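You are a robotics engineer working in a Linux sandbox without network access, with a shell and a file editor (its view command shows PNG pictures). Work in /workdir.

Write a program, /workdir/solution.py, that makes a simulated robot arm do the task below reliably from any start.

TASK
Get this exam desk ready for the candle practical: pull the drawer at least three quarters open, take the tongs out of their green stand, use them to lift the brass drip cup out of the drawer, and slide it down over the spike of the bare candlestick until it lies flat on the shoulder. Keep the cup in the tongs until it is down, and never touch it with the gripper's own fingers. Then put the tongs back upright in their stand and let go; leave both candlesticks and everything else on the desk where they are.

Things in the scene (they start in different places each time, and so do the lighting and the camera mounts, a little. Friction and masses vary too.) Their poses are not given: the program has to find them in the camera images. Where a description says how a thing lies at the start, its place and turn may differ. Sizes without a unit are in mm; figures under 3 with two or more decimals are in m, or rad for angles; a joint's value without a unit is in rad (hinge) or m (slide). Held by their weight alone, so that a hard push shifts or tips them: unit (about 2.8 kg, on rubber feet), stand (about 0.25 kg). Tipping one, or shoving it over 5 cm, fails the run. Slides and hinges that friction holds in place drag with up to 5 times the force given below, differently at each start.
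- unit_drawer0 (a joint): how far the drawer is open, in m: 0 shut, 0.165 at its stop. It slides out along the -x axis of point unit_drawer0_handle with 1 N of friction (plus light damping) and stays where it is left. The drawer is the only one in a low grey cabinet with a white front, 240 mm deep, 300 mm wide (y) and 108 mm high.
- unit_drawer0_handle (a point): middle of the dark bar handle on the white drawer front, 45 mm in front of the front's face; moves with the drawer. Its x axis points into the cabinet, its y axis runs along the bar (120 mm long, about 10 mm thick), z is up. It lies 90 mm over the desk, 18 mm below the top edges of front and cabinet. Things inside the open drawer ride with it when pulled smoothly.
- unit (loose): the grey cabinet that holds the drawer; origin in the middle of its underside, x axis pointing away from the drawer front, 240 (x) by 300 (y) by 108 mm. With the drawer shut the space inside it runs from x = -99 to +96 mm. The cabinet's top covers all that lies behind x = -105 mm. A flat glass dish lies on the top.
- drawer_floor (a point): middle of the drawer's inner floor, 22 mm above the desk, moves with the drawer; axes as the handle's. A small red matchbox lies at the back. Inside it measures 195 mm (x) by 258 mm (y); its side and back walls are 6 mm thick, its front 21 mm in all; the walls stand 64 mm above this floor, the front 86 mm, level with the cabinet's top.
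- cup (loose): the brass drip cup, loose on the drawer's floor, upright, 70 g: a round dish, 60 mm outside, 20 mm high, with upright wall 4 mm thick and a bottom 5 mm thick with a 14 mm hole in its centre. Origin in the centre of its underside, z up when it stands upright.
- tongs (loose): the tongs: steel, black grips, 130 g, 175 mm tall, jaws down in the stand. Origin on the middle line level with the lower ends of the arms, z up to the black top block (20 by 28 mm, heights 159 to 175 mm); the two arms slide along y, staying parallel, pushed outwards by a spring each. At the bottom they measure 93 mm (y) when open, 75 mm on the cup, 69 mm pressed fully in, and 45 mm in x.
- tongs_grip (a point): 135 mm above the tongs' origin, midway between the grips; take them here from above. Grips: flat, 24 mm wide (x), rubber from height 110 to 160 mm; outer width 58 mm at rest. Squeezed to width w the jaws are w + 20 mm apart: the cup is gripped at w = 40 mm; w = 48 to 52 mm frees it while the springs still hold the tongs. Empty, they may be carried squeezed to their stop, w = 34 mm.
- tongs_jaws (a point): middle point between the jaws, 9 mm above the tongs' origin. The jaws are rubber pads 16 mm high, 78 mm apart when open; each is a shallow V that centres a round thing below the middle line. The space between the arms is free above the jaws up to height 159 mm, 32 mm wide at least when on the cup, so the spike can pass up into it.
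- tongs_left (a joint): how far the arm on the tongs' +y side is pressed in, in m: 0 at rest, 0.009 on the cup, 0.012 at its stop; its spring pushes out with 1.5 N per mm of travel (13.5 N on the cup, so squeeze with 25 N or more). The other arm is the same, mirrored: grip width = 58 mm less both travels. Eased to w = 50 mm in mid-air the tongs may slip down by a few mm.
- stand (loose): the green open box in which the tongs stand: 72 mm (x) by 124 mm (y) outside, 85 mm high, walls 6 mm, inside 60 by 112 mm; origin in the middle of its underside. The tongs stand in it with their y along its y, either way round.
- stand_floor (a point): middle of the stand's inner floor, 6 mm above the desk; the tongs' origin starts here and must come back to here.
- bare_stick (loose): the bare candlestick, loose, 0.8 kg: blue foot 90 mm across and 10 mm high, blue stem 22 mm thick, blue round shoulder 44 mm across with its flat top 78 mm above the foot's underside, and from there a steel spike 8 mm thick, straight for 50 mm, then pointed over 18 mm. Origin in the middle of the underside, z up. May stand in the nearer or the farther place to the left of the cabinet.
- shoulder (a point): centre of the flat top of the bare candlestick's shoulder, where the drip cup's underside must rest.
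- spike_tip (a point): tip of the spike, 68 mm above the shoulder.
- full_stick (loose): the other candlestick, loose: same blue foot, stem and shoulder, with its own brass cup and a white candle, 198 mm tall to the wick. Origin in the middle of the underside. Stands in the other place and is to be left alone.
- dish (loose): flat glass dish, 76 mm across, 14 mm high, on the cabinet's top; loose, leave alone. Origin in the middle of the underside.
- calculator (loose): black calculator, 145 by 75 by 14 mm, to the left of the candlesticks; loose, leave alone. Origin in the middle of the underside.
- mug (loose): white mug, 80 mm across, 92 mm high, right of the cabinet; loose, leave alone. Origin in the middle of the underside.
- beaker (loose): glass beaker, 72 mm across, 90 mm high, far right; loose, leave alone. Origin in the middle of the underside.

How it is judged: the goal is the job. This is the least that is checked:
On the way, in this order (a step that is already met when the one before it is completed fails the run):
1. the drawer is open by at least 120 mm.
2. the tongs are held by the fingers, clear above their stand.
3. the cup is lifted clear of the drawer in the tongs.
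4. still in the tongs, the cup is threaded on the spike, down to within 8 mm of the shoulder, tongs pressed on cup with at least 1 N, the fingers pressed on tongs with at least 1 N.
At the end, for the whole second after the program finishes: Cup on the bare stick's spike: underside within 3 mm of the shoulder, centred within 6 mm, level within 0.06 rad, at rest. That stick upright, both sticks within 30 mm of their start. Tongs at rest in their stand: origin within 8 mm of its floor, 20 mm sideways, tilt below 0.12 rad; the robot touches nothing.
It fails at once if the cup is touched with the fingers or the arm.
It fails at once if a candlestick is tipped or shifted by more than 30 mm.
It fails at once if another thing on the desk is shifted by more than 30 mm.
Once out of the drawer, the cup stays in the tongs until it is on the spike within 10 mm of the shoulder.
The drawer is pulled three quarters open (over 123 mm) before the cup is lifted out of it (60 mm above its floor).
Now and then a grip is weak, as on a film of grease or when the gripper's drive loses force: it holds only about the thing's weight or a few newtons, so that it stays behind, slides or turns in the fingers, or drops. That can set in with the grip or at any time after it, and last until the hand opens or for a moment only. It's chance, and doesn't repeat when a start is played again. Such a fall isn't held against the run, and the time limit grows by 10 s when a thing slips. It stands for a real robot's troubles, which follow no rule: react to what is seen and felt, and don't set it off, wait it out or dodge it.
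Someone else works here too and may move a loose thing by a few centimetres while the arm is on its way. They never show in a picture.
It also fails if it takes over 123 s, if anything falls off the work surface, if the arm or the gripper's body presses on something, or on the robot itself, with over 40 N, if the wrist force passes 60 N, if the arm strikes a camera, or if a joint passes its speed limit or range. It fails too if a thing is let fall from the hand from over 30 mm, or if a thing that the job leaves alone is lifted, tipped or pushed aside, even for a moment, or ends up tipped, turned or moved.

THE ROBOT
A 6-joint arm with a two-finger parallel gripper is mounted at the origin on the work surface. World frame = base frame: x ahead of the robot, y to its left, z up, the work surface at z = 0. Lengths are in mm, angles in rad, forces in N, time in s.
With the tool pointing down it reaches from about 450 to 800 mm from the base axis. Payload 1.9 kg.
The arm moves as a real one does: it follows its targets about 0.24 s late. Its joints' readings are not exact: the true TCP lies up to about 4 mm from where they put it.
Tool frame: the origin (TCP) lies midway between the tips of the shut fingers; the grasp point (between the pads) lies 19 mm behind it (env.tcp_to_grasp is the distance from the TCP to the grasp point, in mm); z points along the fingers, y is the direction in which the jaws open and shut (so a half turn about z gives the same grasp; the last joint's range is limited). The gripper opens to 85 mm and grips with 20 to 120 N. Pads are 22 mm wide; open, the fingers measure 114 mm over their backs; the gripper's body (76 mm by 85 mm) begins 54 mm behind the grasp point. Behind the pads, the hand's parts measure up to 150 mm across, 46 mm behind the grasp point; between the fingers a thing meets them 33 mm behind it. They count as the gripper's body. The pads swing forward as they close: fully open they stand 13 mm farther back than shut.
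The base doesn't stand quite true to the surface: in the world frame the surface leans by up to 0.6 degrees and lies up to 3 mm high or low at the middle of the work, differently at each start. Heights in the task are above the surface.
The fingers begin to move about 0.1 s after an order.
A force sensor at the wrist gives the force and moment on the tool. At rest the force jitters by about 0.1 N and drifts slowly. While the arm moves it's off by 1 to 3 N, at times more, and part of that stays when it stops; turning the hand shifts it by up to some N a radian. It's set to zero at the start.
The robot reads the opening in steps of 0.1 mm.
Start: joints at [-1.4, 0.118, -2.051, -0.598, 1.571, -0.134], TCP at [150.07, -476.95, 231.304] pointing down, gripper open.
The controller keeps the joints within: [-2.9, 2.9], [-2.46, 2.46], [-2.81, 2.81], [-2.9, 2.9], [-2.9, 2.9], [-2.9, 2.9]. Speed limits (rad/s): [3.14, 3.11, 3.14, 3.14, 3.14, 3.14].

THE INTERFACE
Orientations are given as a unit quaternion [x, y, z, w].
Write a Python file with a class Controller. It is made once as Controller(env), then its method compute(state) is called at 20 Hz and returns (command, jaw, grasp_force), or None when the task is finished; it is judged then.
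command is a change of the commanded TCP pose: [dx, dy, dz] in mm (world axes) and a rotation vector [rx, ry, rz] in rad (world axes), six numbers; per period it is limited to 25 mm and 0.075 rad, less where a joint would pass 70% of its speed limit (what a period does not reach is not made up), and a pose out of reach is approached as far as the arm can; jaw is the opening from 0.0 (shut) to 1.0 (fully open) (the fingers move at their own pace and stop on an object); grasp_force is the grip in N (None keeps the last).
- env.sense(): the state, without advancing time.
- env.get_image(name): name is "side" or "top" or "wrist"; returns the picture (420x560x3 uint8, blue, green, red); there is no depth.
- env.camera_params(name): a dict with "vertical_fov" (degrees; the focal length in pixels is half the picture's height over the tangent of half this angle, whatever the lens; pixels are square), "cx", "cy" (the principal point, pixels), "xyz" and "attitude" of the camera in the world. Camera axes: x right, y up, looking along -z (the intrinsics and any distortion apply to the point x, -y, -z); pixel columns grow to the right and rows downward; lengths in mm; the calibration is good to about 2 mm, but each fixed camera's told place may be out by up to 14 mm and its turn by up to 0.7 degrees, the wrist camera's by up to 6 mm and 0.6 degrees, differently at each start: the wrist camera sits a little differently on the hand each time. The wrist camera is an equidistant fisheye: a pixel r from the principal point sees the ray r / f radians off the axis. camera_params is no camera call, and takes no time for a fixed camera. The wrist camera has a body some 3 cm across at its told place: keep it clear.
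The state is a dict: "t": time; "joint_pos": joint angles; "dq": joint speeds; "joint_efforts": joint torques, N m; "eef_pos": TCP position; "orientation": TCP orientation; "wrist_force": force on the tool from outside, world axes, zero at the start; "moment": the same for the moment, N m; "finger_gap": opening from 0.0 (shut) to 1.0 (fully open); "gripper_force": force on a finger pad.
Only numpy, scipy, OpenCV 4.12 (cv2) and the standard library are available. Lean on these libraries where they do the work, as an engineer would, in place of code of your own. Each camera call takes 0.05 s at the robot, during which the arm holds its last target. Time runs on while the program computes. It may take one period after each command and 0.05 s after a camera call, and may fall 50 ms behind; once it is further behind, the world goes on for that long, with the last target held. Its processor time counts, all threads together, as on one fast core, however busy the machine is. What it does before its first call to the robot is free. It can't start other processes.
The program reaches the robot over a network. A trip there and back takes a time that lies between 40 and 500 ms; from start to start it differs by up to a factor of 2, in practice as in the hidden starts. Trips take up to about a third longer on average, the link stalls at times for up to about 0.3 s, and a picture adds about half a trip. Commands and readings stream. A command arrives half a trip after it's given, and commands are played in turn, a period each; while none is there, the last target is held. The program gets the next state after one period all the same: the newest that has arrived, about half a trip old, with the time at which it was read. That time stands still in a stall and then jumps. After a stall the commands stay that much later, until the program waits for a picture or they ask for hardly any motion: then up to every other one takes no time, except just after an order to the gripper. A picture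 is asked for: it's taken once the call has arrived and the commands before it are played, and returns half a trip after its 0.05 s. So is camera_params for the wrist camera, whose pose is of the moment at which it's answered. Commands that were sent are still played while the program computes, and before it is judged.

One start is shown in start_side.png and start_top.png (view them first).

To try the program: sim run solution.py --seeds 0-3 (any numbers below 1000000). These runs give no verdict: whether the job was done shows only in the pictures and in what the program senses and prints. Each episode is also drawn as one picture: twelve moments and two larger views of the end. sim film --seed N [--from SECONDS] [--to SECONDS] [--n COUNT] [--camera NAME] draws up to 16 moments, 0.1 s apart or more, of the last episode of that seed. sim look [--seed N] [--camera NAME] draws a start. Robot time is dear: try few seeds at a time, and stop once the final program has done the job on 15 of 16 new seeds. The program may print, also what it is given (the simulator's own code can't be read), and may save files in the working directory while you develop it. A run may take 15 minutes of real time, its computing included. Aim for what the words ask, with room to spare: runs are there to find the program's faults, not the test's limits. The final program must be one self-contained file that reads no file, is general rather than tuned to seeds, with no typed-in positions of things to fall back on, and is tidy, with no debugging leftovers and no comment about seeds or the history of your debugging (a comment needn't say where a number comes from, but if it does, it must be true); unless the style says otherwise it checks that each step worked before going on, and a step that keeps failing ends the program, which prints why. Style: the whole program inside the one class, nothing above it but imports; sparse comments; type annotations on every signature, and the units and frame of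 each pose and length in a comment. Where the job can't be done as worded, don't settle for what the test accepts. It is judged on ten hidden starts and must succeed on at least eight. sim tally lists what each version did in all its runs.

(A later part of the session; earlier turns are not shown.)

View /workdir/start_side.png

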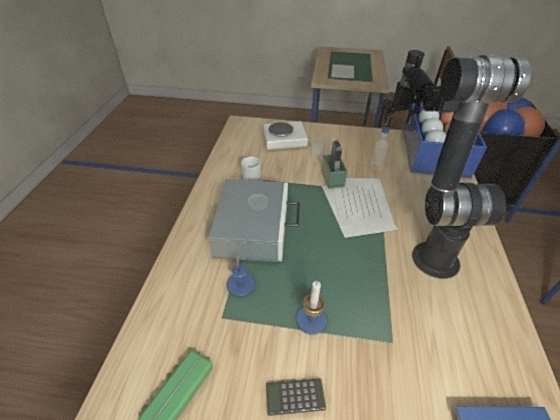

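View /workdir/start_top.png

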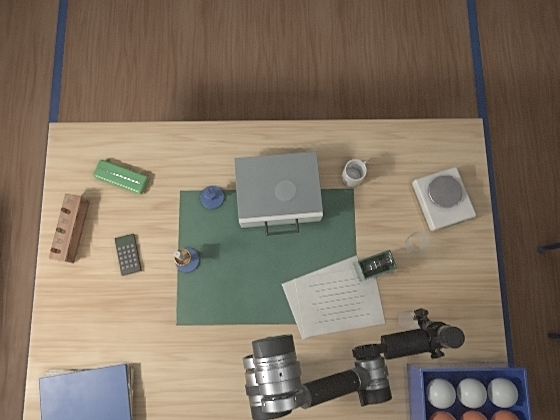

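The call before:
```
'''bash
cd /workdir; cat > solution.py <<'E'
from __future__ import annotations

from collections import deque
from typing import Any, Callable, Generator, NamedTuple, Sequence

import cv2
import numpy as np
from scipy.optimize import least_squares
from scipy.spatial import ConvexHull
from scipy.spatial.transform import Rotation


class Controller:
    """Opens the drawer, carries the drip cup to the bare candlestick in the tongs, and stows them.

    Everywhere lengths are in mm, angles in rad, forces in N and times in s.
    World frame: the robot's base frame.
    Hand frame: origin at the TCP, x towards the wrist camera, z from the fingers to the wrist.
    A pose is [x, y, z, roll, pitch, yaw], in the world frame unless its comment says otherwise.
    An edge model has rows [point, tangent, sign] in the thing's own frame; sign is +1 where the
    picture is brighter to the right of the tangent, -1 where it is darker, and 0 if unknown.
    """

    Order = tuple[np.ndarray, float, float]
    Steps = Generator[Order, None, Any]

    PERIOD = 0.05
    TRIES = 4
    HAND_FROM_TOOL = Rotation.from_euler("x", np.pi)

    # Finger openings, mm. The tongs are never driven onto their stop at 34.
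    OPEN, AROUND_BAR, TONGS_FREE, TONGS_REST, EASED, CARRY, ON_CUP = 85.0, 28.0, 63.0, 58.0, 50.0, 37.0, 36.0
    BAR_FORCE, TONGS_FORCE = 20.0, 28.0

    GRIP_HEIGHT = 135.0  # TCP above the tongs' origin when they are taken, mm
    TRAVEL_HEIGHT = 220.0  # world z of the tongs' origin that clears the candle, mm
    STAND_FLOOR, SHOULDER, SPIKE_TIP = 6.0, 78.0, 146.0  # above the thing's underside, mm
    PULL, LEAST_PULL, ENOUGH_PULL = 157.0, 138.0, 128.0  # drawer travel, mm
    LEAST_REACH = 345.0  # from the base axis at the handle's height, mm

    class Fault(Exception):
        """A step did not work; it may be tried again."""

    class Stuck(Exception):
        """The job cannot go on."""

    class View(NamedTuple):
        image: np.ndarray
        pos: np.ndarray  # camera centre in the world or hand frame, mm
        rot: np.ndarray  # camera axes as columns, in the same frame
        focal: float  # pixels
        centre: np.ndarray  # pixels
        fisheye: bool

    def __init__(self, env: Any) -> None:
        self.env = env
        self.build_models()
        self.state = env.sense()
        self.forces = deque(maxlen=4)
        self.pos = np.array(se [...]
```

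View /workdir/dev/a.png

```text
   search [-4.2 -0.7  0. ] 0.0 0.85 0.01
   fit [-4.83 -1.24 -1.86] [ 0.    0.   -0.17] 1.0
   search [640. 126.   0.] -6.9 0.86 0.1
   search [ 402. -192.    0.] 12.9 0.73 0.23
[292. 369.   0.   0.   0.   0.] 0.9605910778045654
   search [-2.1  4.9  0. ] 0.0 0.71 0.01
   fit [-3.55  4.29 -3.13] [0.   0.   0.29] 1.0
   search [688. -72.   0.] -3.4 0.83 0.1
   search [ 422. -404.    0.] -19.3 0.83 0.23
[625. 300.   0.   0.   0.   0.] 0.952380895614624
   search [-0.7 -2.1  0. ] 0.0 0.89 0.01
   fit [-0.2  -1.94  1.25] [ 0.    0.   -0.02] 1.0
   search [730.  48.   0.] 3.4 0.86 0.1
   search [ 450. -280.    0.] -6.4 0.75 0.23
[481. 357.   0.   0.   0.   0.] 0.9622331261634827
   search [-2.1  2.8  0. ] 0.0 0.88 0.01
   fit [-1.63  2.55  1.22] [ 0.    0.   -0.36] 1.0
   search [742.  30.   0.] 3.4 0.85 0.1
   search [ 462. -356.    0.] 6.4 0.8 0.24
[319. 285.   0.   0.   0.   0.] 0.9917898178100586
   search [-2.1 -2.1  0. ] 0.0 0.81 0.01
   fit [-0.28 -1.37  4.04] [0.  0.  0.1] 1.0
   search [676. -72.   0.] 0.0 0.78 0.1
   search [ 418. -420.    0.] 12.9 0.8 0.24
[520. 237.   0.   0.   0.   0.] 0.8801313042640686
   search [-0.7  2.1  0. ] 0.0 0.87 0.01
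   fit [-0.1   2.17  1.33] [0.   0.   0.24] 1.0
   search [664.   6.   0.] -3.4 0.84 0.1
   search [ 386. -316.    0.] 6.4 0.85 0.24
[547. 396.   0.   0.   0.   0.] 0.9753694534301758
   search [ 5.6 -0.7  0. ] 0.0 0.78 0.01
   fit [ 4.02 -0.97 -2.75] [ 0.    0.   -0.17] 0.98
   search [658. 126.   0.] -3.4 0.84 0.1
   search [ 386. -228.    0.] 6.4 0.79 0.24
[379. 414.   0.   0.   0.   0.] 0.9819375276565552
   search [2.8 0.  0. ] 0.0 0.58 0.01
   fit [ 1.12  0.42 -4.88] [0.   0.   0.35] 1.0
   search [736. 120.   0.] -6.9 0.83 0.1
   search [598. 136.   0.] -6.4 0.7 0.24
[400. 414.   0.   0.   0.   0.] 0.9490969181060791
   search [-4.2  0.   0. ] 0.0 0.87 0.01
   fit [-4.5  -0.37 -0.76] [ 0.    0.   -0.28] 1.0
   search [688. -90.   0.] -6.9 0.87 0.1
   search [ 430. -368.    0.] -6.4 0.86 0.24
[652. 204.   0.   0.   0.   0.] 0.9950738549232483
   search [-2.8  4.2  0. ] 0.0 0.91 0.01
   fit [-2.43  4.49  0.68] [0.   0.   0.13] 0.96
   search [664. 138.   0.] 6.9 0.85 0.1
   search [ 378. -252.    0.] -12.9 0.85 0.24
[508. 351.   0.   0.   0.   0.] 0.9802955985069275
   search [-0.7  0.   0. ] 0.0 0.87 0.01
   fit [0.31 0.32 2.29] [0.   0.   0.07] 1.0
   search [658.  24.   0.] 0.0 0.85 0.09
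   search [ 434. -308.    0.] 6.4 0.81 0.23
[592. 303.   0.   0.   0.   0.] 0.9934319257736206
   search [-3.5 -1.4  0. ] 0.0 0.87 0.01
   fit [-3.36 -1.32  1.33] [0.   0.   0.45] 1.0
   search [712.  78.   0.] -6.9 0.85 0.1
   search [ 398. -204.    0.] -6.4 0.7 0.23
[373. 420.   0.   0.   0.   0.] 0.9819375872612
firm
   fit [  -2.15    0.   -136.83] [0.   1.04 0.  ] 0.59
[  -2.15    0.   -138.23    0.      0.02    0.  ]
lifted
   fit [  -0.74    0.   -137.96] [0.   0.31 0.  ] 0.64
[  -0.74    0.   -139.36    0.      0.01    0.  ]
drawer
   fit [  -1.36    0.   -137.68] [0.   0.69 0.  ] 0.65
[  -1.36    0.   -139.08    0.      0.01    0.  ]
eased2
   fit [  -1.08    0.   -136.92] [0.   0.22 0.  ] 0.62
[  -1.08    0.   -140.02    0.      0.      0.  ]
cup
   fit [  -1.55    0.   -135.73] [0.   0.98 0.  ] 0.64
   search [   0.39    2.   -139.23] 0.0 0.67 0.0
   fit [  -0.66    1.95 -139.83] [0.   0.98 0.  ] 0.59
[  -1.55    0.   -137.3     0.      0.02    0.  ] [ 0.97  1.95 -4.08]
stick3
   fit [  -0.89    0.   -135.7 ] [0.   0.67 0.  ] 0.71
   search [   0.07    2.   -139.2 ] 0.0 0.68 0.0
   fit [  -0.82    1.93 -139.91] [0.   0.67 0.  ] 0.69
[  -0.89    0.   -137.27    0.      0.01    0.  ] [ 0.11  1.93 -4.21]
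cup
[  -0.    0. -138.    0.    0.    0.] 0.12614893913269043
stick1
   search [359. 420.   0.] 0.0 0.94 0.0
   fit [359.67 420.24   1.44] [0. 0. 0.] 1.0
   fit [359.48 420.12  -0.93] [0.12 0.34 0.  ] 0.83
stick3
   fit [359.39 419.47  -0.93] [0.12 0.34 0.  ] 1.0
stand
   search [ 392. -202.    0.] -9.3 0.71 0.06
   fit [ 391.53 -201.68    0.01] [ 0.   0.  -9.1] 0.83
   search [ 392.23 -203.08    6.01] -9.1 0.52 0.03
   fit [ 392.61 -203.48    6.01] [ 0.    0.   -8.11] 0.65
lifted
   search [ 392. -200.    0.] -9.3 0.7 0.06
   fit [ 391.68 -201.11    0.3 ] [ 0.    0.   -9.15] 0.87
open
   search [388.19 117.75  90.  ] -6.9 0.48 0.1
   fit [390.26 116.99  95.22] [ 0.    0.   -7.02] 0.88
   search [544.19  97.75  90.  ] -6.9 0.62 0.06
   fit [542.73  99.94  94.14] [ 0.    0.   -7.36] 0.86
drawer
   search [528.4 163.6  23. ] 0.0 0.62 0.01
   fit [528.59 163.34  22.85] [0. 0. 0.] 0.93
eased2
   search [528.4 160.   23. ] 0.0 0.64 0.01
   fit [527.92 161.24  22.92] [0. 0. 0.] 0.9
```

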